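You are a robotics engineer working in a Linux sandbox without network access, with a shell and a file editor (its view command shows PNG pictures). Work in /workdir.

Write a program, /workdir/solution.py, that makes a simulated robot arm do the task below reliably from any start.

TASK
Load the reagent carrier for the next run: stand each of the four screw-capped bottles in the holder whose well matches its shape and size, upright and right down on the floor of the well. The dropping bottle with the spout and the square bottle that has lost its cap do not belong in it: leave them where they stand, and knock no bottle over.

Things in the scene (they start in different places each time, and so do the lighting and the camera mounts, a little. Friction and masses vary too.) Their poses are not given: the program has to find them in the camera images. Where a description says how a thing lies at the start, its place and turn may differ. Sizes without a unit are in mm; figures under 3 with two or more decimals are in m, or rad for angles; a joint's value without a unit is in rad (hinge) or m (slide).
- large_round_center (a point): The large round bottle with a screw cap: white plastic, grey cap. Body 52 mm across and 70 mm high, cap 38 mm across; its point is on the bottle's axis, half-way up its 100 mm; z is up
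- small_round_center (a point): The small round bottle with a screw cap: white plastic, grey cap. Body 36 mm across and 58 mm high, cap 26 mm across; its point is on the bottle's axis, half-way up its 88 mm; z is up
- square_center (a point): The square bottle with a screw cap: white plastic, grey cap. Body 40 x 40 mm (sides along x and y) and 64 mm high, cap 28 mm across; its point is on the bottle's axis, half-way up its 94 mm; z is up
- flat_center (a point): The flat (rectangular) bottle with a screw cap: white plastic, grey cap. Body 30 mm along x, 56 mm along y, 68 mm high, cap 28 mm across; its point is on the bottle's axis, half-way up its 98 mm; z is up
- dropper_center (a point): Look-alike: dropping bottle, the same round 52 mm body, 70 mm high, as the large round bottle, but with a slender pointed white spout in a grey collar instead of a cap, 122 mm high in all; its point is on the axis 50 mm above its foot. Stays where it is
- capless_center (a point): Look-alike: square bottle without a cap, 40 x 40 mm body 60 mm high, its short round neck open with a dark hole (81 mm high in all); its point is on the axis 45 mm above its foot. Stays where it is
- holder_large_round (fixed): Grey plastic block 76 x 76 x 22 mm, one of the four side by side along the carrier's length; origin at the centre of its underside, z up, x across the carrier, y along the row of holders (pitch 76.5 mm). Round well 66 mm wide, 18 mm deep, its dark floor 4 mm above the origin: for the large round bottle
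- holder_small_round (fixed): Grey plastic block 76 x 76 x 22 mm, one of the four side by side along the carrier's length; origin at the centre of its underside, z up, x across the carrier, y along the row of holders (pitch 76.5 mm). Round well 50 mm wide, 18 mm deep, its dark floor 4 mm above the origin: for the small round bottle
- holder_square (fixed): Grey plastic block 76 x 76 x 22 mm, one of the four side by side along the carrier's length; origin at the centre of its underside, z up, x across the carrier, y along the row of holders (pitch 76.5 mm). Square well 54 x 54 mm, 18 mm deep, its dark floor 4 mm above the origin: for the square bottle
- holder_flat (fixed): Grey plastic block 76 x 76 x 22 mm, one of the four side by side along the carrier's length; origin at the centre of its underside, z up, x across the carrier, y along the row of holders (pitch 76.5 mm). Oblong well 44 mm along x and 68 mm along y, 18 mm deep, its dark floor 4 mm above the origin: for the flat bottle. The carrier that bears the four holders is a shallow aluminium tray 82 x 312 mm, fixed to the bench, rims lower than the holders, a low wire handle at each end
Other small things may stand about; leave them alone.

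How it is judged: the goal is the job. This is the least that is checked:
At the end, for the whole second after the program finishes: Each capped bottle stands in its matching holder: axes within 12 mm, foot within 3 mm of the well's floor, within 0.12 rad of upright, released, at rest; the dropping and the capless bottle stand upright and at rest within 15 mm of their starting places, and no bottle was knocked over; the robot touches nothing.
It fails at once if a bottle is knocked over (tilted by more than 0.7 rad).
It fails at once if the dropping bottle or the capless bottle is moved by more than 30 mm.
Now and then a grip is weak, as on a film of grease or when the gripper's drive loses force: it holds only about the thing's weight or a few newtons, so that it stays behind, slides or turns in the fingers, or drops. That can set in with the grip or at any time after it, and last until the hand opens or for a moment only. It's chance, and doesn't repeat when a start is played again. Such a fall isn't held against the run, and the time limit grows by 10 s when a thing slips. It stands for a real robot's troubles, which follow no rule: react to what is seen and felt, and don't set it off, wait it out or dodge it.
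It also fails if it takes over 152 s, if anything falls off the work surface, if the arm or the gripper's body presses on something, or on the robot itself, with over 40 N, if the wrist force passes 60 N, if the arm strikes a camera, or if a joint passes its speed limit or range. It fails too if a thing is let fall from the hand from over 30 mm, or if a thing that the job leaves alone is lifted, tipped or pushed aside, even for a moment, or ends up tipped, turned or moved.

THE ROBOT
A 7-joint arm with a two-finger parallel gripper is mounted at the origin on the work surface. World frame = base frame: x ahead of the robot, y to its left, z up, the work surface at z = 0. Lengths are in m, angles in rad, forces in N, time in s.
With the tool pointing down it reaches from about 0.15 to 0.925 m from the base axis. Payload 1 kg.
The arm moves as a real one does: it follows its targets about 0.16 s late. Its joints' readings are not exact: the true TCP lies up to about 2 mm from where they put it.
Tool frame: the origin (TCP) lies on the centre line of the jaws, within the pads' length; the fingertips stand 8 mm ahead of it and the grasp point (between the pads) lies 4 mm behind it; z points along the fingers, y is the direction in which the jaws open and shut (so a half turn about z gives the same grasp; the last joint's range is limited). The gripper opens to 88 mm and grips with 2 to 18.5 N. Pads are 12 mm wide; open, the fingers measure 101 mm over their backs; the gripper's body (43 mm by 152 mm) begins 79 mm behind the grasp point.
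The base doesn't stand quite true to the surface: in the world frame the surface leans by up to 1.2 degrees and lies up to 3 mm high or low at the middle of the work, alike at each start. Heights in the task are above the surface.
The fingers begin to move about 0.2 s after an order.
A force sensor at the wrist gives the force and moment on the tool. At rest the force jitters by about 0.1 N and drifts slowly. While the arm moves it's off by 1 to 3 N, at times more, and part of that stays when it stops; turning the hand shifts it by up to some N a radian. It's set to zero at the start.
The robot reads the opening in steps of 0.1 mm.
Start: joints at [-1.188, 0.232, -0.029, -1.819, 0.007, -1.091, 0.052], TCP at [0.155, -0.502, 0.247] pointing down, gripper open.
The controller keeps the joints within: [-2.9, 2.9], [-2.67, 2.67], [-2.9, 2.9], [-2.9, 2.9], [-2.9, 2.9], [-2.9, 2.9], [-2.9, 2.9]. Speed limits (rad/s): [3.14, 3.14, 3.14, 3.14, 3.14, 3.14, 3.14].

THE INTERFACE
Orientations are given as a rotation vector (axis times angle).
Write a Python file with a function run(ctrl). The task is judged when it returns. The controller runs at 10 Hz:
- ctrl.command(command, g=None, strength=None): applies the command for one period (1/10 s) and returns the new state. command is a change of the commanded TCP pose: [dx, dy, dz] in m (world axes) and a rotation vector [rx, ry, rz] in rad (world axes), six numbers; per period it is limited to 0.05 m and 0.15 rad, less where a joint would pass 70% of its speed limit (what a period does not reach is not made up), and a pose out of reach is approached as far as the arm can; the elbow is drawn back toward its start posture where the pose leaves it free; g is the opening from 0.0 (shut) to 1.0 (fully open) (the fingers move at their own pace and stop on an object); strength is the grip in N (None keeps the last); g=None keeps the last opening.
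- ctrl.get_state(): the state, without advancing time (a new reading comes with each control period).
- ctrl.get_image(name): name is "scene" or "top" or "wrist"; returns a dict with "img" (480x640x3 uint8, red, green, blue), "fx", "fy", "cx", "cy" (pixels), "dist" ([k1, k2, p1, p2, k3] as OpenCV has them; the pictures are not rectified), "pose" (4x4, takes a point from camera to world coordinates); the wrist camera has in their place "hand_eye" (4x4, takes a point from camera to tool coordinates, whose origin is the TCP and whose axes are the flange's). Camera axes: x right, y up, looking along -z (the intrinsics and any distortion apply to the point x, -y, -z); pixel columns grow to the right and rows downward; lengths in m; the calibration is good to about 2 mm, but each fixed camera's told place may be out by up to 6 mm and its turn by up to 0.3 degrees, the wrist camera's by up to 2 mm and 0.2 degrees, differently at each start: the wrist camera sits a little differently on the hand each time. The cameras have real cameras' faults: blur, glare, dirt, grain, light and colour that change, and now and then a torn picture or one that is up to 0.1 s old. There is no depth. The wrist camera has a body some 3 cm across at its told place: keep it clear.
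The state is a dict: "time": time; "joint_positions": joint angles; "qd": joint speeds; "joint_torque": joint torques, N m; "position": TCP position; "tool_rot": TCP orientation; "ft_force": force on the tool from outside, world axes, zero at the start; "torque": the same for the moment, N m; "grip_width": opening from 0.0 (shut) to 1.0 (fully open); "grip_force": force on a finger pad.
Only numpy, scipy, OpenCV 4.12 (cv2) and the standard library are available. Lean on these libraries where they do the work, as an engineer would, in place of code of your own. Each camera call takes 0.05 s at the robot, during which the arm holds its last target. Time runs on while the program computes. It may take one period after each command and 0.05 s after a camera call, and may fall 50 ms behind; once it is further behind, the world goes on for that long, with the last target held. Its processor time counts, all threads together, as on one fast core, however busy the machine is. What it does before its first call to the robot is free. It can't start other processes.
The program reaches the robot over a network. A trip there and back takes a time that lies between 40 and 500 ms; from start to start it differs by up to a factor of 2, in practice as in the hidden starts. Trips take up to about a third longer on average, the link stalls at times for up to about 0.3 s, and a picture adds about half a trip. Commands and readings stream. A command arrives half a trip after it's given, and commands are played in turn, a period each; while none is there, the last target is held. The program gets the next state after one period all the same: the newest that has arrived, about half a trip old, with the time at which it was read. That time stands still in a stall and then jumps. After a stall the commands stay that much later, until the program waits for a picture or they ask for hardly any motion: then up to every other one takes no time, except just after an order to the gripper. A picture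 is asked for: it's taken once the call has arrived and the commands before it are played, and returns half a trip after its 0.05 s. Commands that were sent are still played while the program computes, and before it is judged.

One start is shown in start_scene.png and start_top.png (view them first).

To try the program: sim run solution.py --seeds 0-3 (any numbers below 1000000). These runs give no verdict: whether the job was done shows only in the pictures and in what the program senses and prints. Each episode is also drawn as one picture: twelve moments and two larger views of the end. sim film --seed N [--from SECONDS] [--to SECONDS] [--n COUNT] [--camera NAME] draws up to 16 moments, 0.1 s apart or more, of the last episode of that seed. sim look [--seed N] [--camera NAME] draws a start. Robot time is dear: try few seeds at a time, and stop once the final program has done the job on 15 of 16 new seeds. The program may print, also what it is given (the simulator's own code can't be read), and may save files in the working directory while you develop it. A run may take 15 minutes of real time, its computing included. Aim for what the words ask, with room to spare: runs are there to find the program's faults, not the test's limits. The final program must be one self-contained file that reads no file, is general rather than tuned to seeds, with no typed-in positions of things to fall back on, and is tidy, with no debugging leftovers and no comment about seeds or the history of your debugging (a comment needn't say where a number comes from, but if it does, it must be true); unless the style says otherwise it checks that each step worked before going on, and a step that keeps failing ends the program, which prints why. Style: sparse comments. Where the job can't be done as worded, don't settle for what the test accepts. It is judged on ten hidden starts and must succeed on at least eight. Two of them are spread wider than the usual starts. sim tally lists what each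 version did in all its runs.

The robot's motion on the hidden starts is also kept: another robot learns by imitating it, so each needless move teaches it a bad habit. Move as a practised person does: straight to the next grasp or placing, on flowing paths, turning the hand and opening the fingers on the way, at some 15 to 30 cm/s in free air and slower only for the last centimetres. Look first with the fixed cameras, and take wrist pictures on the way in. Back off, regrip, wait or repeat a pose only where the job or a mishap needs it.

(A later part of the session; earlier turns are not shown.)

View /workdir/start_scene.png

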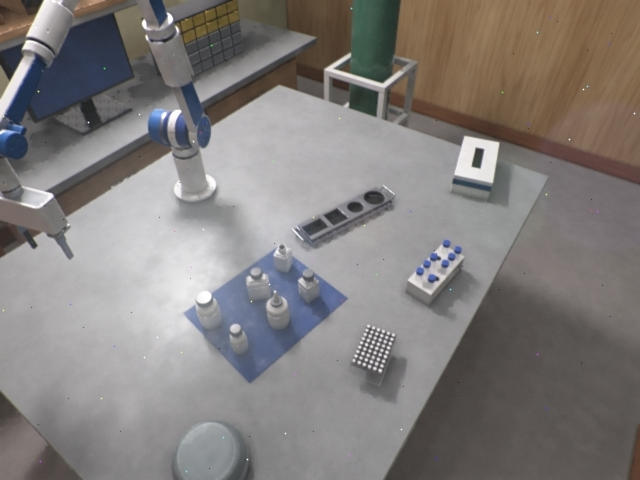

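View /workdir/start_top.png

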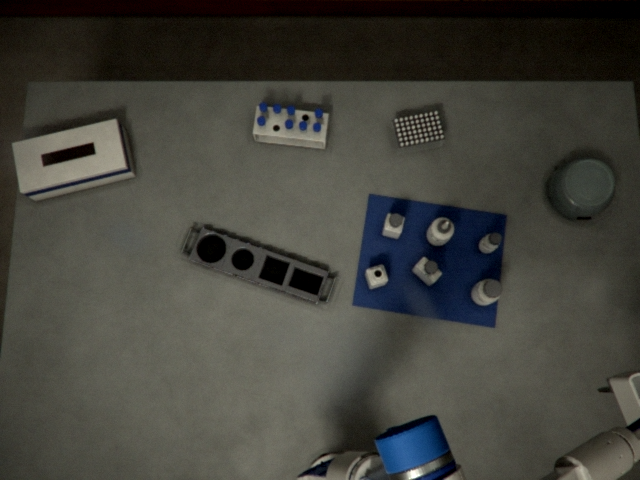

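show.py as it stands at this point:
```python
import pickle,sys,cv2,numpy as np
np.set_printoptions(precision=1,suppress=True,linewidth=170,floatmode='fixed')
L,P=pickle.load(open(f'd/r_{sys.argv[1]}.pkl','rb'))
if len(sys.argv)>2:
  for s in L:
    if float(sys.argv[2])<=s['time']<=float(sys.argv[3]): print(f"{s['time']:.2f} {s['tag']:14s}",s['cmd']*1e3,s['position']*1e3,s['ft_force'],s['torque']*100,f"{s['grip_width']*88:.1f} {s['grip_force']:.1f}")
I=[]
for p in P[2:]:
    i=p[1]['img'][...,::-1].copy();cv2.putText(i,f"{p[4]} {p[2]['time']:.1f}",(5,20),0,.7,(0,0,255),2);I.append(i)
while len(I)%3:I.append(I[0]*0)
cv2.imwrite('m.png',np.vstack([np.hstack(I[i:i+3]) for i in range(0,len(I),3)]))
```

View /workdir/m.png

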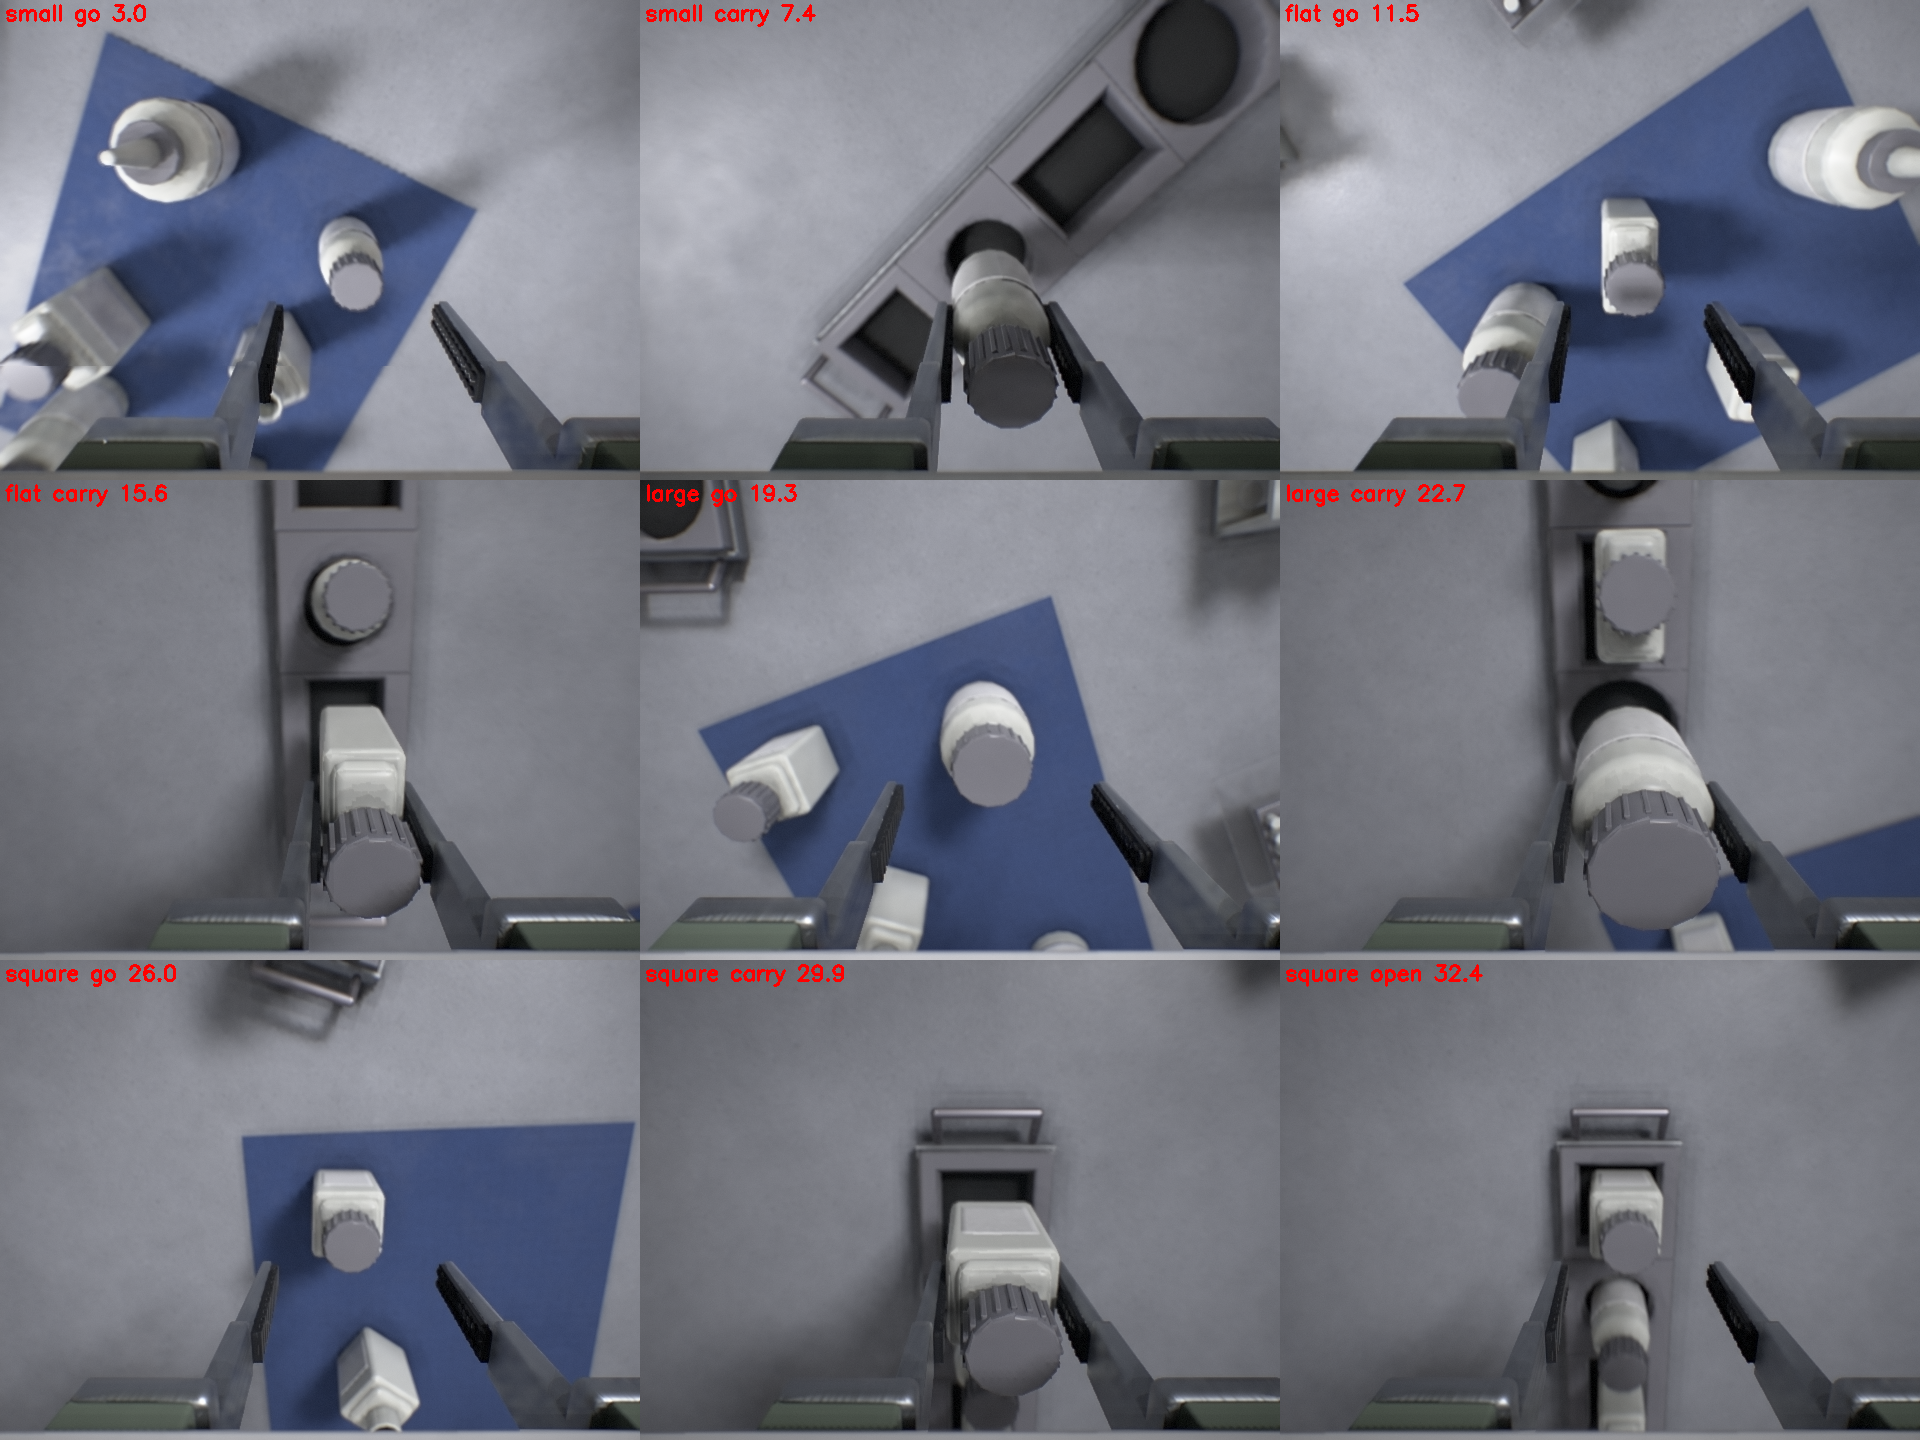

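```bash
cd /workdir; sim run dev.py --seeds 1,2,4,5,9,11 | sed 's/np.float..//g' | cut -c1-230
```

```text
seed 1: ran (36.57 s, 0.78 s of it while the program computed)
  peaks (forces smoothed over 0.04 s; joint_speed as a share of its limit): {'wrist_N': 18.49, 'joint_speed': 0.34}
  printed:
    small hover {'large': (1.0), 'small': (1.0), 'capless': (0.96), 'square': (0.9)} [-0.    -0.004 -0.08 ] [ 0.0023 -0.0024] [-0.0005  0.0174  0.007 ] [-0.0001  0.0004  0.0008] []
     grip 0.0356 0.036 17.99966409802437 [-0.0003 -0.0002  0.0005]
     well {'carrier': (0.9787234042553191)} [ 0.0003 -0.0013 -0.0002] [-0.0002 -0.      0.0054] [-0.002  0.006 -0.088] 0.0356
     contact [-0.0001 -0.0005 -0.002 ] [-0.0001 -0.     -0.006 ] [-1.7 -0.   8.7] 0.8
    flat hover {'dropper': (0.87), 'large': (0.91), 'flat': (0.94)} [-0.005 -0.009 -0.001] [0.0021 0.0008] [0.0011 0.0182 0.0058] [ 0.0007  0.0001 -0.0004] []
     grip 0.0557 0.056 17.994655072689056 [ 0.0002 -0.0006  0.0008]
     well {'carrier': (0.9411764705882353)} [ 0.0002 -0.0017 -0.0001] [-0.      0.0006  0.0021] [ 0.011  0.003 -0.068] 0.0557
     contact [-0.     -0.0005 -0.0011] [-0.0001 -0.     -0.0045] [0.2 1.  2.8] -1.8
    large hover {'dropper': (0.94), 'large': (1.0), 'capless': (0.81), 'square': (0.98)} [-0.001 -0.003 -0.063] [0.0022 0.0004] [0.0012 0.0202 0.0033] [0.0009 0.0002 0.0032] [(0.3493334)]
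     grip 0.0511 0.052 17.997639128006995 [ 0.0004 -0.0007  0.0007]
     well {'carrier': (0.8761061946902655)} [ 0.0002 -0.0009  0.0001] [0.0002 0.001  0.0042] [ 0.002 -0.003 -0.082] 0.0511
     contact [ 0.0001 -0.0004 -0.0006] [-0.0001 -0.     -0.0045] [-1.5  1.6  6.7] -1.4
    square hover {'dropper': (0.78), 'capless': (0.73), 'square': (1.0)} [ 0.005 -0.004 -0.067] [ 0.0025 -0.0001] [0.0012 0.0214 0.003 ] [0.0001 0.0006 0.0033] [(0.4704351)]
     grip 0.0398 0.04 17.99520492553711 [ 0.     -0.0004  0.0007]
     well {'carrier': (0.7666666666666667)} [-0.0004 -0.0002 -0.0002] [0.0006 0.0005 0.0079] [ 0.    -0.003 -0.082] 0.0398
     contact [ 0.0001 -0.0002 -0.0004] [-0.0001 -0.     -0.0045] [-1.4  1.2  6.1] -0.9
    log 202542
seed 2: ran (34.58 s, 0.72 s of it while the program computed)
  peaks (forces smoothed over 0.04 s; joint_speed as a share of its limit): {'wrist_N': 17.18, 'joint_speed': 0.23}
  printed:
    large hover {'square': (1.0), 'capless': (0.81), 'large': (0.97), 'dropper': (1.0)} [ 0.009  0.006 -0.086] [-0.002 -0.003] [ 0.0005  0.0109 -0.0008] [ 0.     -0.      0.0042] [(0.205886)]
     grip 0.0512 0.052 17.945393063127995 [-0.0004 -0.0007  0.0004]
     well {'carrier': (0.976)} [-0.0005  0.0006  0.0002] [ 0.     -0.0002  0.0002] [-0.003 -0.003 -0.087] 0.0512
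     contact [ 0.0002 -0.0006  0.0008] [-0.     0.    -0.003] [-1.1  0.3  5. ] -2.4
    flat hover {'carrier': (0.87), 'flat': (0.97), 'square': (0.8), 'dropper': (1.0)} [ 0.001  0.012 -0.008] [ 0.0014 -0.001 ] [0.0018 0.0118 0.0013] [ 0.0007 -0.0003 -0.0005] []
     grip 0.0298 0.03 17.990591526031494 [ 0.0001 -0.0005  0.0007]
     well {'carrier': (0.875)} [ 0.0007 -0.0003 -0.    ] [-0.0003 -0.0003  0.0045] [-0.001  0.002 -0.085] 0.0298
     contact [ 0.0002 -0.0006  0.0009] [-0.    -0.    -0.003] [-1.6  0.7  3.1] -2.2
    small hover {'carrier': (0.98), 'square': (0.81), 'small': (1.0)} [-0.008  0.011 -0.047] [ 0.0011 -0.0008] [ 0.0017  0.0156 -0.0028] [ 0.0004 -0.0004  0.0032] []
     grip 0.0353 0.036 18.0007210560143 [ 0.0002 -0.0004  0.0008]
     well {'carrier': (0.9117647058823529)} [ 0.0001 -0.0002  0.    ] [-0.0008  0.0003  0.0019] [ 0.013 -0.003 -0.061] 0.0353
     contact [ 0.0001 -0.0005  0.0008] [-0.     0.    -0.003] [-1.6  0.1  6.8] -0.3
    square hover {'square': (0.81), 'capless': (0.75), 'dropper': (0.74)} [-0.003  0.003 -0.026] [ 0.002  -0.0005] [ 0.0015  0.0162 -0.0033] [0.0007 0.0002 0.0022] [(0.42676893)]
     grip 0.0398 0.04 17.986233830451965 [-0.0006 -0.0008  0.0004]
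     well {'carrier': (0.9615384615384616)} [ 0.0001 -0.0001 -0.0001] [-0.0002  0.0001  0.0038] [-0.002  0.001 -0.081] 0.0398
     contact [ 0.0001 -0.0006 -0.0006] [-0.      0.     -0.0045] [-1.4  1.   5.5] -2.5
    log 213867
seed 4: ran (36.29 s, 0.84 s of it while the program computed)
  peaks (forces smoothed over 0.04 s; joint_speed as a share of its limit): {'wrist_N': 18.5, 'joint_speed': 0.44}
  printed:
    flat hover {'flat': (1.0), 'dropper': (0.89), 'small': (0.96), 'square': (1.0), 'large': (0.78)} [ 0.006  0.006 -0.089] [ 0.0037 -0.0004] [0.0008 0.0113 0.0091] [-0.0006 -0.0001  0.0045] []
     grip 0.0557 0.056 17.984639704227448 [-0.0005 -0.0006  0.0003]
     well {'carrier': (0.8258064516129032)} [ 0.0008 -0.0012  0.0005] [0.0003 0.0006 0.0017] [-0.011 -0.013 -0.075] 0.0557
     contact [-0.0001 -0.0003  0.0039] [-0. -0. -0.] [0.3 0.5 7.1] -1.4
    small hover {'large': (0.89), 'dropper': (0.96), 'capless': (1.0), 'small': (0.94), 'square': (0.96)} [ 0.002  0.007 -0.024] [0.0022 0.0017] [-0.0004  0.0209  0.004 ] [-0.0001 -0.0001  0.001 ] []
     grip 0.0354 0.036 18.001854589674622 [-0.0001 -0.0005  0.0006]
     well {'carrier': (0.9248554913294798)} [0.0002 0.0002 0.0001] [-0.0002 -0.0002  0.0005] [-0.007 -0.009 -0.076] 0.0004
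     contact [ 0.     -0.0004 -0.0027] [-0.0001 -0.     -0.006 ] [ 0.8 -0.2 -0.3] 0.4
    large hover {'large': (0.99), 'capless': (0.96), 'square': (0.82)} [ 0.005  0.006 -0.   ] [0.0031 0.0006] [-0.0004  0.0244  0.0031] [-0.      0.0003  0.0001] [(0.22055495)]
     grip 0.0514 0.052 18.00028771162033 [-0.0002 -0.0005  0.0005]
     well {'carrier': (1.0)} [ 0.0002  0.0001 -0.    ] [-0.0001  0.      0.0016] [-0.007 -0.012 -0.074] 0.0514
     contact [-0.     -0.0005  0.0022] [-0.0001 -0.     -0.0015] [-1.2  0.4  7.2] -2.4
    square hover {'dropper': (0.86), 'capless': (0.79), 'square': (0.94)} [ 0.013  0.002 -0.051] [0.0032 0.0002] [-0.0003  0.0243  0.0025] [-0.0009  0.0002  0.0038] [(0.6339608)]
     grip 0.0398 0.04 17.980265021324158 [-0.0003 -0.0006  0.0005]
     well {'carrier': (0.868421052631579)} [-0.0001  0.0003 -0.    ] [-0.0001 -0.0005  0.0016] [-0.003  0.004 -0.086] 0.0398
     contact [-0.0001 -0.0005  0.0027] [-0.0001 -0.     -0.0015] [-1.1  1.8  9.9] -1.3
    log 203532
seed 5: ran (33.99 s, 0.71 s of it while the program computed)
  peaks (forces smoothed over 0.04 s; joint_speed as a share of its limit): {'wrist_N': 20.17, 'joint_speed': 0.29}
  printed:
    square hover {'dropper': (0.86), 'capless': (0.99), 'large': (0.98), 'square': (1.0)} [ 0.006  0.003 -0.089] [ 0.0026 -0.0009] [0.0001 0.0151 0.0023] [-0.0002  0.0001  0.0024] [(0.609306)]
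     grip 0.0398 0.04 17.989182472229004 [-0.0002 -0.0002  0.0006]
     well {'carrier': (0.8819875776397516)} [ 0.0009 -0.     -0.0004] [-0.0002 -0.0002  0.0039] [ 0.     0.006 -0.083] 0.0398
     contact [-0.0004 -0.0005  0.0006] [-0.    -0.    -0.003] [-2.5 -0.1 10.2] -1.6
    small hover {'carrier': (1.0), 'capless': (1.0), 'large': (0.95), 'small': (0.98), 'flat': (0.98)} [ 0.008 -0.013 -0.024] [0.0033 0.0005] [0.0004 0.0228 0.0004] [-0.      0.0005  0.0002] []
     grip 0.0353 0.036 17.999817167082725 [ 0.0002 -0.0007  0.0008]
     well {'carrier': (0.9553072625698324)} [ 0.0001 -0.0001 -0.0001] [ 0.0002 -0.0001  0.0028] [ 0.001  0.003 -0.083] 0.0353
     contact [ 0.0001 -0.0003  0.0009] [-0.0001 -0.     -0.003 ] [-1.9 -0.3  8.5] -0.9
    flat hover {'dropper': (0.94), 'capless': (0.92), 'large': (0.95), 'flat': (0.93)} [ 0.004 -0.006 -0.004] [0.0029 0.0002] [ 0.0007  0.0202 -0.0004] [-0.0002 -0.0002 -0.0002] []
     grip 0.0298 0.03 17.987653613090515 [ 0.0003 -0.0005  0.0009]
     well {'carrier': (0.9130434782608695)} [ 0.0006  0.0003 -0.0002] [-0.0006  0.0002  0.0048] [ 0.001 -0.001 -0.078] 0.0298
     contact [ 0.0001 -0.0004  0.0009] [-0.0001  0.     -0.003 ] [-0.8 -0.9  4.5] -0.8
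    large hover {'dropper': (1.0), 'capless': (0.87), 'large': (1.0)} [ 0.005 -0.007 -0.002] [0.0026 0.0001] [0.0011 0.0202 0.0011] [-0.0003 -0.0002 -0.0003] [(0.29031366)]
     grip 0.0511 0.052 18.00044666044414 [ 0.0001 -0.0005  0.0005]
     well {'carrier': (0.96)} [-0.0002  0.     -0.0002] [0.0003 0.0001 0.0057] [ 0.002 -0.004 -0.079] 0.0511
     contact [ 0.0002 -0.0002  0.0008] [-0.0001 -0.     -0.003 ] [-0.6 -1.2  4.9] -2.1
    log 212666
seed 9: ran (32.7 s, 0.74 s of it while the program computed)
  peaks (forces smoothed over 0.04 s; joint_speed as a share of its limit): {'wrist_N': 18.99, 'joint_speed': 0.36}
  printed:
    small hover {'square': (0.31), 'dropper': (1.0), 'small': (0.88), 'capless': (0.57)} [ 0.001 -0.009 -0.087] [-0.0024 -0.003 ] [0.0018 0.0088 0.0014] [0.0002 0.0009 0.0047] []
     grip 0.0353 0.036 17.990152338752523 [-0.0004 -0.0002  0.0004]
     well {'carrier': (0.9482758620689655)} [-0.0025  0.0009 -0.0003] [ 0.001  -0.0003  0.002 ] [-0.006  0.004 -0.087] 0.0353
     contact [ 0.     -0.0004 -0.0007] [-0.     -0.     -0.0045] [-1.7 -0.1  8.7] -0.8
    square hover {'carrier': (1.0), 'flat': (0.97), 'square': (0.67), 'dropper': (0.83), 'capless': (1.0)} [ 0.008 -0.002 -0.003] [0.001  0.0002] [ 0.003   0.0125 -0.0014] [ 0.0007  0.     -0.0004] [(0.18548551)]
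     grip 0.041 0.04 17.27044112926592 [ 0.     -0.0005  0.0008]
     well {'carrier': (0.874251497005988)} [ 0.     -0.0001 -0.    ] [ 0.0003 -0.0003  0.0039] [-0.008  0.007 -0.087] 0.041
     contact [ 0.0001 -0.0003  0.0007] [-0.     0.    -0.003] [-2.2  0.8  9.1] -1.3
    large hover {'carrier': (0.71), 'flat': (0.71), 'dropper': (0.7), 'capless': (0.86), 'large': (0.85)} [ 0.001 -0.015  0.001] [ 0.0024 -0.0005] [ 0.0027  0.014  -0.001 ] [ 0.0003  0.0009 -0.0002] [(0.18555005)]
     grip 0.0513 0.052 18.00814461079426 [ 0.0004 -0.0005  0.0006]
     well {'carrier': (0.94)} [-0.0002  0.0001 -0.0001] [-0.0002 -0.0012  0.0045] [-0.     0.011 -0.071] 0.0513
     contact [ 0.0003 -0.0004  0.0015] [-0.     0.    -0.003] [-3.1  0.2  9. ] -3.1
    flat hover {'carrier': (1.0), 'flat': (0.9), 'dropper': (0.98)} [ 0.005 -0.003 -0.003] [ 0.002 -0.   ] [ 0.0026  0.0139 -0.0005] [-0.0002 -0.0002  0.0002] []
     grip 0.0298 0.03 17.901162207126617 [ 0.0003 -0.0004  0.0006]
     well {'carrier': (0.8571428571428571)} [-0.0002  0.0001 -0.    ] [0.0005 0.0001 0.0049] [-0.002  0.001 -0.089] 0.0298
     contact [-0.0001  0.0002  0.0007] [-0.     0.    -0.003] [-1.2 -0.3  7.5] -1.0
    log 212815
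seed 11: ran (36.4 s, 0.79 s of it while the program computed)
  peaks (forces smoothed over 0.04 s; joint_speed as a share of its limit): {'wrist_N': 21.38, 'joint_speed': 0.38}
  printed:
    square hover {'carrier': (0.97), 'dropper': (0.97), 'small': (1.0), 'square': (0.8), 'flat': (1.0), 'capless': (1.0), 'large': (1.0)} [ 0.006  0.007 -0.087] [0.0044 0.001 ] [-0.0007  0.0171 -0.0017] [-0.0006 -0.0004  0.0053] [
     grip 0.0398 0.04 17.980380356311798 [-0.0004 -0.0006  0.0004]
     well {'carrier': (0.8764044943820225)} [-0.0001  0.0012 -0.001 ] [-0.0001 -0.0009  0.0005] [-0.008 -0.011 -0.074] 0.0398
     contact [ 0.0001 -0.0006  0.0014] [-0.     0.    -0.003] [-2.5  1.6 10.1] -1.6
    large hover {'dropper': (1.0), 'small': (0.95), 'flat': (0.81), 'capless': (0.83), 'large': (1.0)} [ 0.008  0.006 -0.058] [ 0.0053 -0.0009] [-0.0016  0.0152 -0.0006] [-0.0005  0.0012 -0.001 ] [(0.2098302)]
     grip 0.0513 0.052 17.999438904225826 [-0.0005 -0.0008  0.0003]
     well {'carrier': (0.8333333333333334)} [0.0001 0.0006 0.0001] [-0.0004 -0.0004  0.0003] [-0.003  0.003 -0.093] 0.0513
     contact [ 0.0002 -0.0006 -0.0001] [-0.      0.     -0.0045] [-1.4  1.7  9.1] -1.3
    small hover {'dropper': (0.81), 'small': (0.96), 'flat': (0.86), 'capless': (0.83)} [ 0.006  0.019 -0.043] [0.0021 0.0002] [-0.0021  0.0186 -0.0002] [ 0.0001  0.001  -0.0007] []
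     grip 0.0355 0.036 17.999984174966812 [-0.0001 -0.0006  0.0007]
     well {'carrier': (1.0)} [-0.0001  0.0001 -0.0001] [ 0.     -0.0003  0.0001] [-0.005 -0.009 -0.075] 0.0355
     contact [ 0.0001 -0.0005  0.0009] [-0.0001  0.     -0.003 ] [-1.   0.4  8.2] 0.3
    flat hover {'dropper': (0.93), 'flat': (0.97), 'capless': (1.0)} [ 0.006  0.018 -0.056] [0.0026 0.0002] [-0.002   0.0193 -0.0001] [ 0.0002 -0.0009  0.0008] []
     grip 0.0298 0.03 17.972370386123657 [ 0.0004 -0.0004  0.0005]
     well {'carrier': (0.9)} [0.0011 0.0002 0.0006] [-0.0003 -0.0002 -0.0067] [ 0.004  0.005 -0.09 ] 0.0298
     contact [ 0.0003 -0.0009  0.0001] [-0.0001  0.     -0.0045] [-2.6  3.1 14. ] -0.5
    log 209298
seed 1 drawn, picture: /workdir/pics/film_26_1.png
seed 2 drawn, picture: /workdir/pics/film_26_2.png
seed 4 drawn, picture: /workdir/pics/film_26_4.png
seed 5 drawn, picture: /workdir/pics/film_26_5.png
seed 9 drawn, picture: /workdir/pics/film_26_9.png
seed 11 drawn, picture: /workdir/pics/film_26_11.png
6 run
```

```bash
cd /workdir; python3 show.py 212815; cp m.png m2.png; python3 show.py 203532 11.5 17
```

View /workdir/pics/film_26_4.png

View /workdir/m2.png

```text
11.52 small go       [528.9 123.1 128.7] [521.6  69.3 129.8] [ 1.2  0.5 -1.7] [-2.0 -2.3  0.5] 60.0 0.0
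11.62 small go       [532.5 150.5 128.7] [525.3  96.7 129.8] [-0.7  0.2 -0.5] [-0.8 -2.2  1.3] 60.0 0.0
11.72 small go       [536.2 178.0 128.7] [529.0 124.0 129.8] [ 1.1  1.4 -0.7] [-1.0 -2.2  0.1] 60.0 0.0
11.82 small go       [539.9 205.2 128.7] [532.8 151.4 129.9] [ 1.1 -0.7 -0.2] [-0.5 -2.3  0.5] 60.0 0.0
11.92 small go       [543.0 228.6 128.7] [536.5 178.7 129.9] [-0.4 -0.5  1.3] [-0.7 -0.5  0.6] 60.0 0.0
12.02 small go       [544.8 242.5 128.7] [539.9 204.7 129.9] [ 0.3 -1.1  1.2] [ 1.8 -2.9  1.4] 60.0 0.0
12.12 small go       [545.4 246.7 128.7] [542.5 225.8 129.8] [ 0.9 -0.1 -0.3] [ 2.0 -3.2  1.2] 60.0 0.0
12.22 small go       [545.4 246.9 126.0] [544.0 239.0 129.5] [ 0.4  0.2 -0.3] [ 1.1 -1.9 -1.1] 60.0 0.0
12.32 small go       [545.4 246.9 123.2] [544.4 245.3 128.4] [0.3 0.4 0.5] [ 1.4 -2.7  0.7] 60.0 0.0
12.43 small go       [545.4 246.9 123.2] [544.6 246.1 125.6] [ 0.3 -0.5 -0.0] [-1.5 -2.0 -0.7] 60.0 0.0
12.53 small take     [545.5 247.0 121.1] [545.0 245.8 124.0] [ 0.8 -0.6  0.1] [-0.7 -1.3  0.1] 60.0 0.0
12.63 small take     [545.9 247.5 110.9] [545.5 246.0 122.9] [ 0.8 -0.1  0.4] [-1.9 -0.3  1.0] 60.0 0.0
12.73 small take     [546.5 248.1  97.9] [547.2 247.1 119.1] [0.6 0.3 0.2] [-2.2 -2.7  0.9] 60.0 0.0
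12.83 small take     [546.7 248.4  84.9] [547.5 247.7 109.3] [ 1.4 -0.1 -0.3] [-0.3 -2.0 -0.0] 60.0 0.0
12.93 small take     [546.7 248.4  71.9] [547.0 247.9  96.4] [ 0.1 -0.9  0.4] [-2.3 -0.8  0.1] 60.0 0.0
13.03 small take     [546.7 248.4  58.9] [546.7 248.0  83.2] [1.4 0.2 0.7] [-0.9 -1.8 -0.2] 60.0 0.0
13.13 small take     [546.7 248.4  48.7] [546.7 248.0  70.3] [ 0.9 -0.6 -1.0] [-0.6 -1.3  0.8] 60.0 0.0
13.23 small take     [546.7 248.4  46.5] [546.6 247.9  58.4] [ 0.6  0.5 -0.6] [-0.6  0.3 -0.9] 60.0 0.0
13.33 small take     [546.7 248.4  46.5] [546.3 247.6  50.5] [-0.6  0.4  0.3] [-0.7 -0.1  1.5] 60.0 0.0
13.43 small take     [546.7 248.4  46.5] [546.6 247.8  47.8] [ 0.8  0.5 -0.1] [-0.1 -1.3  0.7] 60.0 0.0
13.53 small take     [546.7 248.4  46.5] [546.7 247.9  47.3] [ 0.5 -0.1 -0.2] [-1.2 -0.2 -0.2] 54.8 0.0
13.63 small take     [546.7 248.4  46.5] [546.6 247.8  47.1] [ 0.6 -0.0  0.1] [-1.1 -0.1 -0.3] 38.3 0.0
13.73 small take     [546.7 248.4  46.5] [546.5 247.9  47.1] [1.0 0.2 1.1] [ 4.4 -9.3  1.2] 35.4 18.0
13.83 small take     [546.7 248.4  46.5] [546.6 247.9  47.1] [1.0 0.4 1.1] [ 4.4 -6.2  0.9] 35.4 18.0
13.93 small carry    [546.7 248.4  48.2] [546.3 247.7  46.7] [0.7 0.3 0.4] [ 2.3 -3.1 -0.9] 35.5 2.2
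14.03 small carry    [546.7 248.4  58.1] [546.1 247.7  46.9] [0.8 0.2 0.0] [ 2.3 -3.7 -0.6] 35.5 2.1
14.13 small carry    [546.7 248.4  77.9] [545.5 247.5  50.0] [ 1.3  1.1 -0.5] [ 2.4 -2.4  1.5] 35.5 2.1
14.23 small carry    [546.6 247.1 101.6] [545.6 247.4  62.2] [ 0.3 -0.5 -0.1] [-0.5  0.0 -1.2] 35.4 2.1
14.33 small carry    [545.7 238.4 125.3] [546.4 247.2  82.1] [-0.8 -0.8 -1.5] [-2.8 -1.2  0.2] 25.8 2.1
14.43 small carry    [543.7 219.3 144.9] [546.0 245.0 104.6] [ 1.4 -1.3  1.0] [ 1.7 -0.4 -0.4] 16.7 0.0
14.53 small carry    [541.1 193.0 154.6] [545.2 234.9 126.7] [ 1.0 -1.0  1.9] [ 1.0  2.1 -1.1] 2.1 0.0
14.63 small carry    [538.3 165.4 156.1] [545.1 216.3 144.8] [0.5 0.6 1.4] [ 2.2 -2.0  0.8] 0.4 0.0
14.73 small carry    [535.5 137.8 156.1] [543.0 191.2 153.9] [ 0.6  0.3 -0.3] [-0.5 -0.6 -0.9] 0.4 0.0
14.83 small carry    [532.7 110.2 156.1] [539.7 163.8 156.9] [ 0.6 -1.1  0.3] [-2.7  0.2  0.0] 0.4 0.0
14.93 small carry    [529.9  82.6 156.1] [536.8 136.1 157.5] [-0.2 -0.1 -0.5] [-0.5  0.8  0.1] 0.4 0.0
15.03 small carry    [527.1  55.0 156.1] [534.0 108.5 157.7] [ 1.1 -0.1 -0.3] [-2.2 -1.0 -1.0] 0.4 0.0
15.13 small carry    [524.3  27.4 156.1] [531.3  80.8 157.7] [ 1.6  1.5 -1.4] [ 0.1 -1.7  0.4] 0.4 0.0
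15.23 small carry    [521.5  -0.2 156.1] [528.6  53.2 157.8] [ 1.6 -1.3  0.3] [-1.3 -1.9  0.5] 0.4 0.0
15.33 small carry    [518.7 -27.8 156.1] [525.9  25.6 157.8] [ 3.0 -1.3 -1.3] [-0.7 -1.1  1.8] 0.4 0.0
15.43 small carry    [515.9 -55.4 155.6] [523.1  -2.1 157.8] [ 0.6 -0.3  0.3] [ 0.3 -1.7  0.2] 0.4 0.0
15.53 small carry    [513.1 -82.8 149.8] [520.5 -29.7 157.6] [ 0.5 -1.2 -0.5] [-0.6 -2.2  0.6] 0.4 0.0
15.63 small carry    [ 510.7 -106.4  135.7] [518.3 -57.3 156.4] [ 0.2 -1.2  0.6] [-3.2 -0.5  0.6] 0.4 0.0
15.73 small carry    [ 509.3 -120.5  117.1] [516.1 -83.5 149.2] [ 0.8 -2.0 -0.1] [-1.9 -0.1  0.6] 0.4 0.0
15.83 small carry    [ 508.9 -124.8  101.2] [ 513.9 -104.7  135.4] [-0.4  0.1 -0.4] [-4.3  1.1  1.0] 0.4 0.0
15.93 small carry    [ 508.8 -124.9   93.2] [ 511.9 -117.7  118.9] [ 1.3 -0.4 -0.4] [-2.4 -1.0 -0.2] 0.4 0.0
16.03 small carry    [ 508.8 -124.9   91.8] [ 510.1 -124.1  105.2] [-0.3 -1.3 -0.7] [-2.3  0.0 -0.6] 0.4 0.0
16.15 small carry    [ 508.8 -124.9   91.8] [ 509.3 -125.1   96.3] [ 0.3 -0.4  0.2] [-0.0  0.2  0.5] 0.4 0.0
16.25 small lower    [ 509.0 -124.9   89.2] [ 509.5 -125.0   94.0] [-0.1 -0.4 -0.0] [-1.4  0.4  0.2] 0.4 0.0
16.35 small lower    [ 509.5 -124.8   82.3] [ 509.7 -125.1   92.4] [ 0.1 -0.5 -0.2] [-3.2  0.2  0.8] 0.4 0.0
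16.45 small lower    [ 509.9 -124.6   75.4] [ 510.0 -125.0   88.4] [0.6 0.1 0.4] [-0.3 -0.2  1.5] 0.4 0.0
16.55 small lower    [ 509.9 -124.6   68.4] [ 510.0 -124.9   81.9] [ 0.6 -1.6  0.2] [-0.4 -0.4 -1.7] 0.4 0.0
16.65 small lower    [ 509.9 -124.6   61.4] [ 510.0 -124.9   74.8] [ 1.6 -0.5 -0.3] [-1.3 -1.1  1.8] 0.4 0.0
16.75 small lower    [ 509.9 -124.6   54.5] [ 509.9 -125.0   67.7] [ 0.8 -0.4 -0.1] [-0.1 -0.4 -0.3] 0.4 0.0
16.85 small lower    [ 509.9 -124.6   51.9] [ 509.9 -125.1   60.8] [0.4 0.2 0.4] [-0.4 -0.1  0.0] 0.4 0.0
16.95 small creep    [ 509.9 -124.6   50.4] [ 509.7 -125.0   55.4] [0.6 0.2 0.4] [-1.9  0.5  1.4] 0.4 0.0
```

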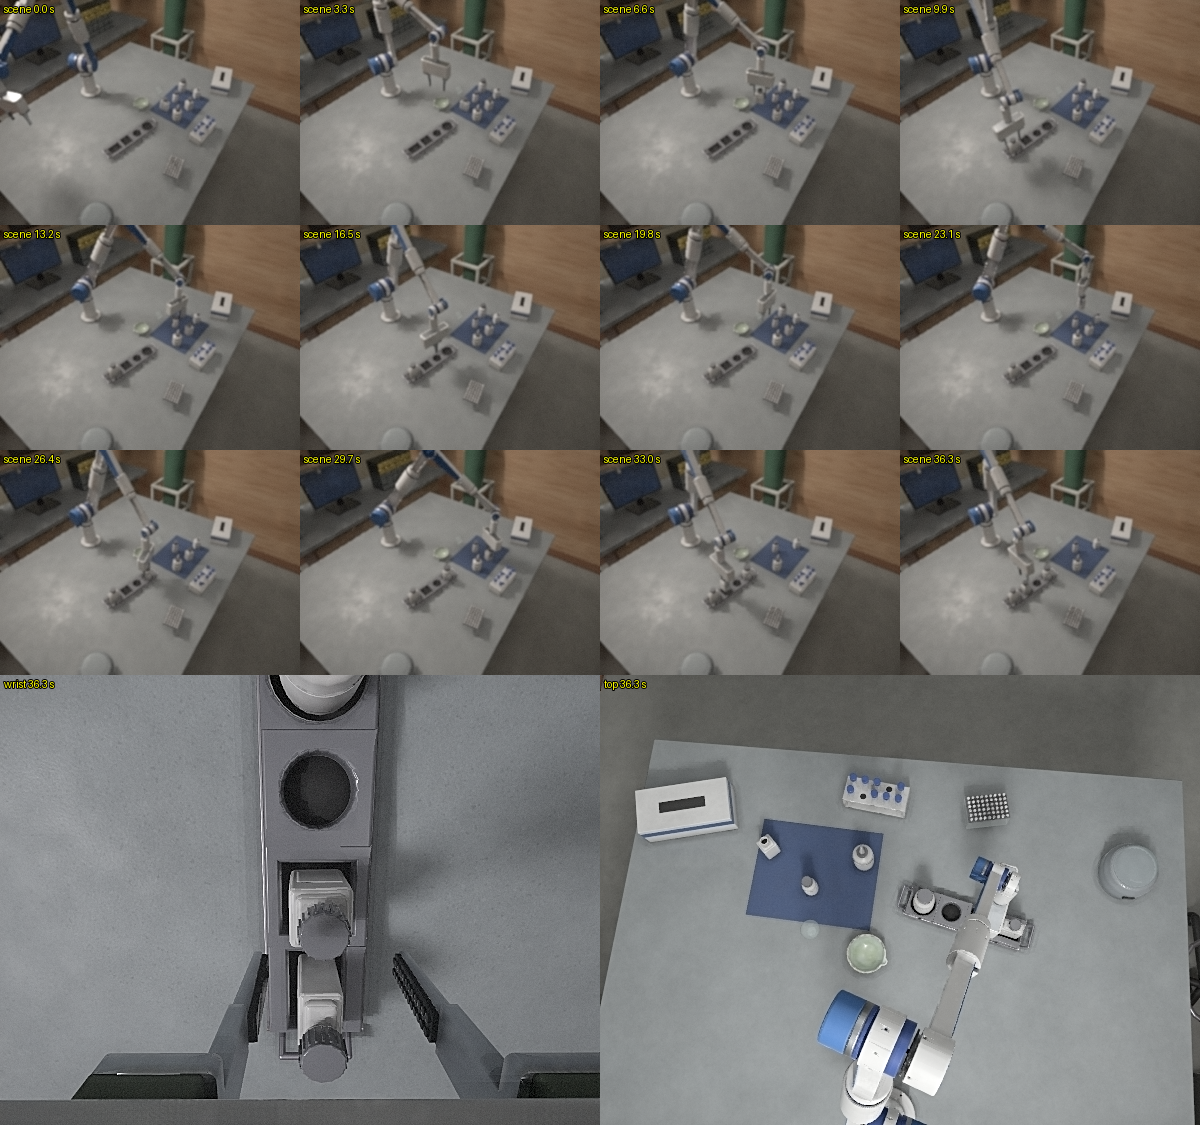

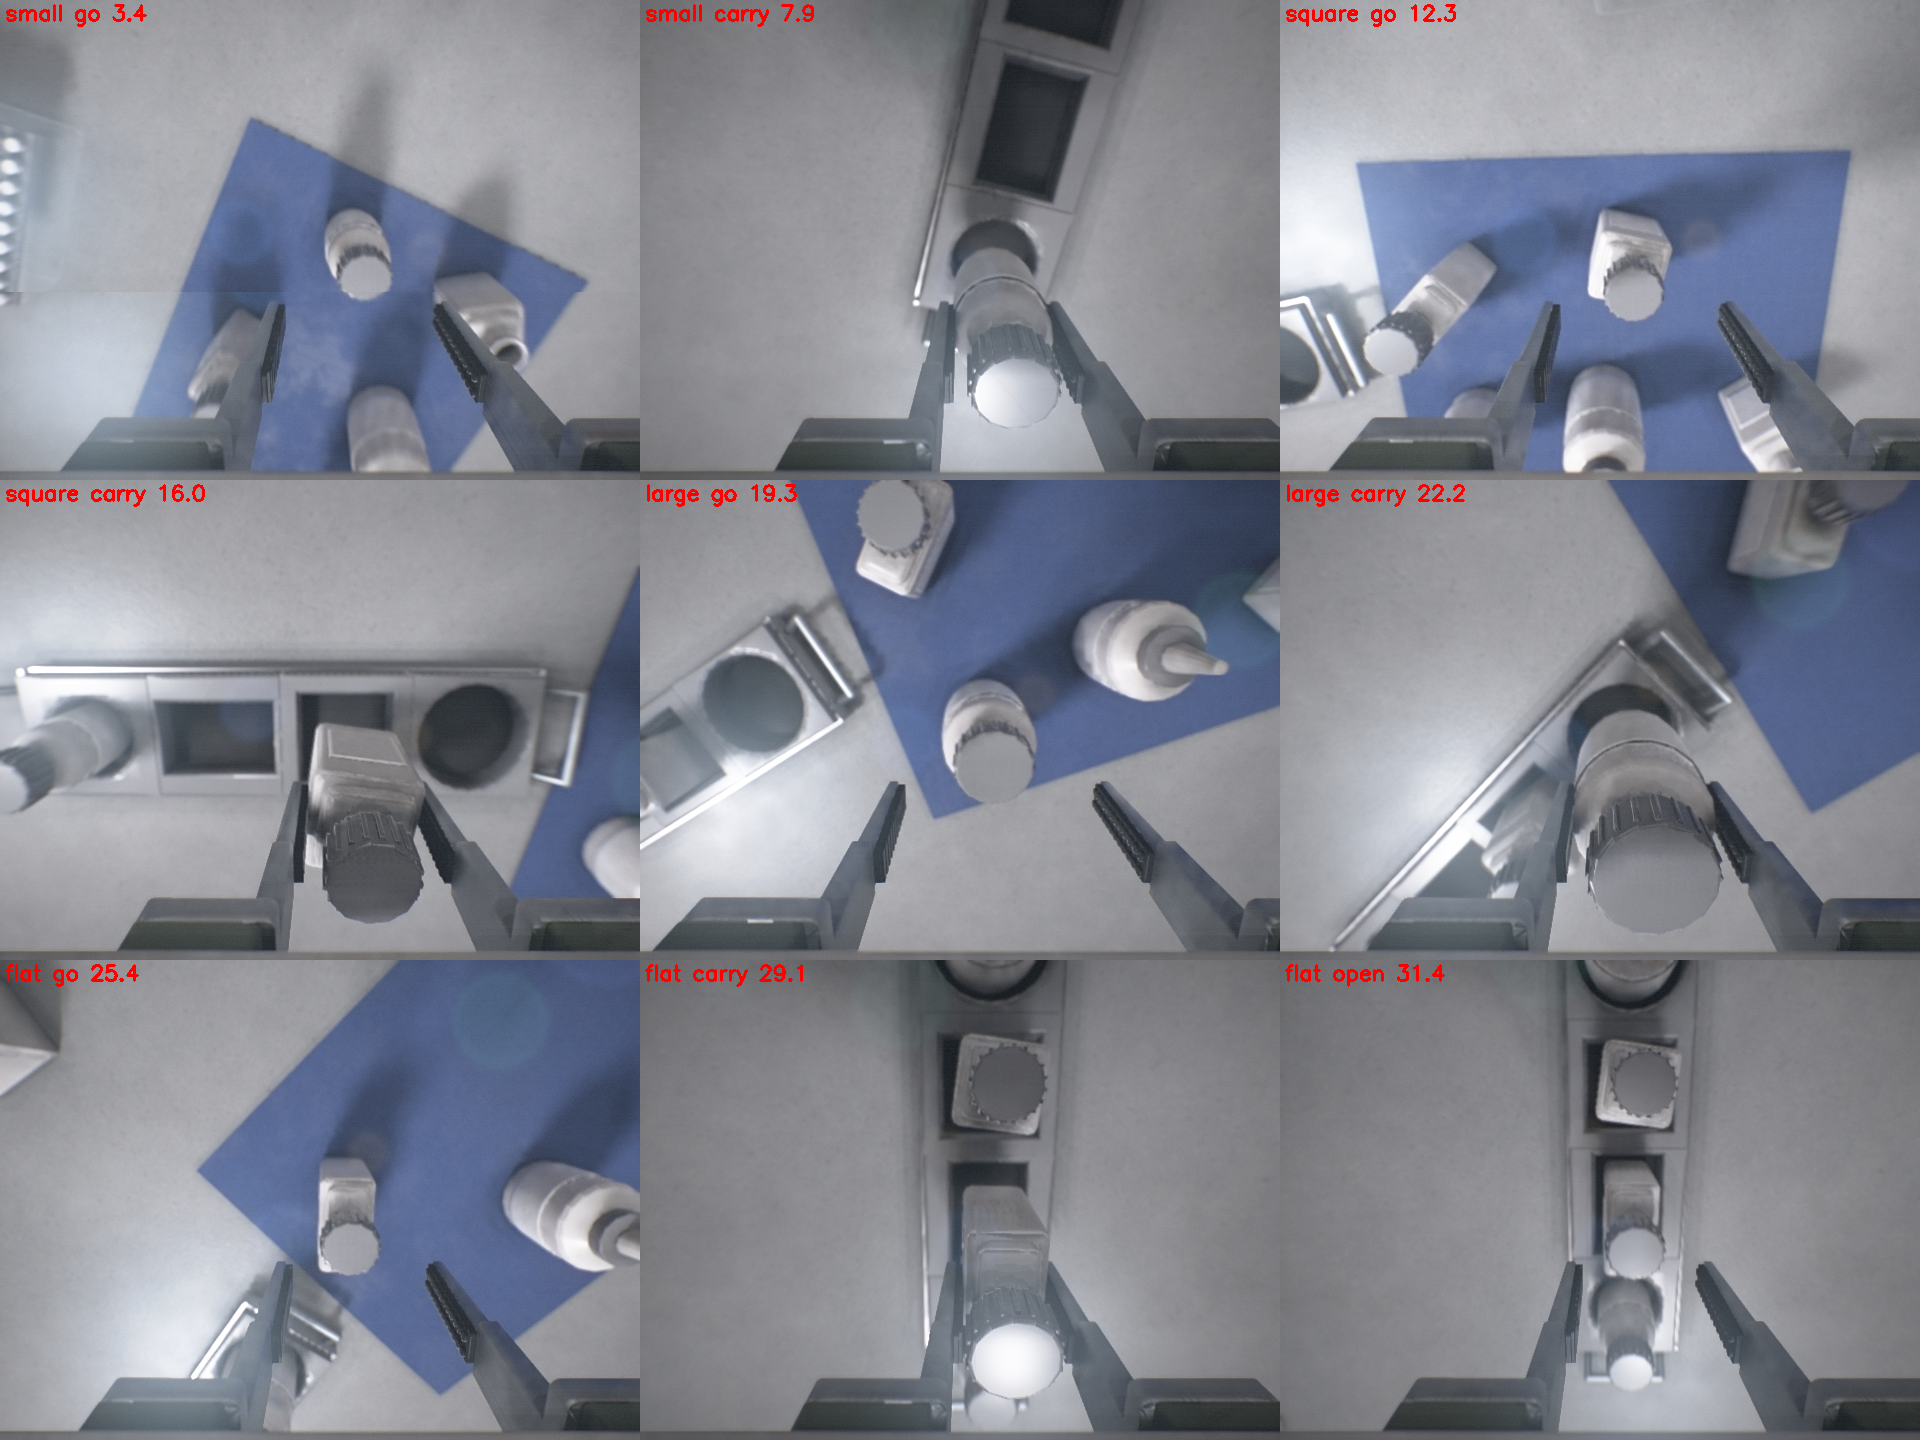

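```bash
cd /workdir; python3 -c "
import pickle,glob,numpy as np
for f in glob.glob('d/r_*.pkl'):
    L,P=pickle.load(open(f,'rb'))
    bad=[(round(s['time'],1),round(s['grip_force'],1)) for s in L if s['tag'].split()[-1:] in (['carry'],['lower']) and s['grip_force']<16]
    dt=np.diff([s['time'] for s in L])
    w={n:round(np.mean([s['ft_force'][2] for s in L if s['tag']==n+' carry'][5:])-np.mean([s['ft_force'][2] for s in L if s['tag']==n+' go'][5:]),2) for n in ['large','small','square','flat']}
    print(f,bad[:5],(dt<.01).sum(),np.sort(dt)[-4:].round(2),w)
" | sed 's/np.float..//g'
cat vis.py mot.py > drop.py; cat >> drop.py <<'E'
def run(ctrl):
    import pickle
    arm=Arm(ctrl); job=Job(arm,survey(arm)); job.on_mat=set(SHAPES)
    for name in job.order(list(WELLS))[:2]:
        g=job.approach(name); held=job.take(name,g)
        a=arm.position.copy(); b=job.scene.well(name)[:3,3]+0.1*UP
        def watch():
            if np.linalg.norm((arm.position-a)[:2])>0.5*np.linalg.norm((b-a)[:2]): arm.opening=g.width+0.012
            return arm.width>g.width+0.01
        job.travel(b,g.place_yaw,radius(name)+.006,held[2,3],watch)
        for i in range(12): arm.step()
        for c in ('top','scene','wrist'): arm.look(c)
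        print('alive',arm.state['time'])
        tag = int(PICS[0][1]['pose'][0, 3] * 1e6); pickle.dump((LOG, PICS), open(f'd/x_{tag}.pkl', 'wb'))
E
sim run drop.py --seeds 6 | sed 's/np.float..//g' | cut -c1-200
```

```text
d/r_203532.pkl [(13.9, 2.2), (14.0, 2.1), (14.1, 2.1), (14.2, 2.1), (14.3, 2.1)] 0 [0.12 0.12 0.19 0.79] {'large': (-1.76), 'small': (0.28), 'square': (-0.97), 'flat': (-0.92)}
d/r_220452.pkl [] 2 [0.26 0.26 0.28 0.82] {'large': (-0.78), 'small': (-0.15), 'square': (-1.05), 'flat': (-0.94)}
d/r_202542.pkl [] 0 [0.12 0.12 0.19 0.79] {'large': (-1.64), 'small': (-0.86), 'square': (-1.12), 'flat': (-1.51)}
d/r_212815.pkl [] 0 [0.12 0.12 0.12 0.84] {'large': (-1.89), 'small': (-1.4), 'square': (-0.92), 'flat': (-1.37)}
d/r_209298.pkl [] 0 [0.13 0.15 0.15 0.79] {'large': (-0.81), 'small': (-0.8), 'square': (-1.61), 'flat': (-0.88)}
d/r_226876.pkl [] 0 [0.13 0.13 0.13 0.75] {'large': (-1.13), 'small': (-0.73), 'square': (-1.67), 'flat': (-0.93)}
d/r_212666.pkl [] 0 [0.12 0.12 0.12 0.81] {'large': (-1.77), 'small': (-1.15), 'square': (-1.83), 'flat': (-1.19)}
d/r_213867.pkl [] 0 [0.12 0.12 0.12 0.82] {'large': (-1.61), 'small': (0.3), 'square': (-1.25), 'flat': (-1.08)}
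seed 6: ran (15.93 s, 0.46 s of it while the program computed)
  peaks (forces smoothed over 0.04 s; joint_speed as a share of its limit): {'wrist_N': 2.08, 'joint_speed': 0.36}
  printed:
    flat hover {'dropper': (0.88), 'square': (0.79), 'large': (0.95), 'capless': (1.0), 'small': (0.89), 'flat': (0.77)} [ 0.006  0.008 -0.085] [0.0002 0.0004] [0.0004 0.0167 0.0076] [-0.0002 -0.0003 
     grip 0.0557 0.056 17.998112440109253 [-0.0005 -0.0005  0.0004]
    alive 8.05
    small hover {'dropper': (1.0), 'square': (0.7), 'large': (0.76), 'capless': (0.82), 'small': (0.92)} [ 0.004  0.006 -0.056] [ 0.0024 -0.    ] [0.0004 0.0201 0.0089] [-0.0002  0.0002  0.0018] []
     grip 0.0355 0.036 18.00022832836069 [-0.0001 -0.0004  0.0007]
    alive 14.6167
seed 6 drawn, picture: /workdir/pics/film_27_6.png
1 run
```

View /workdir/pics/film_27_6.png

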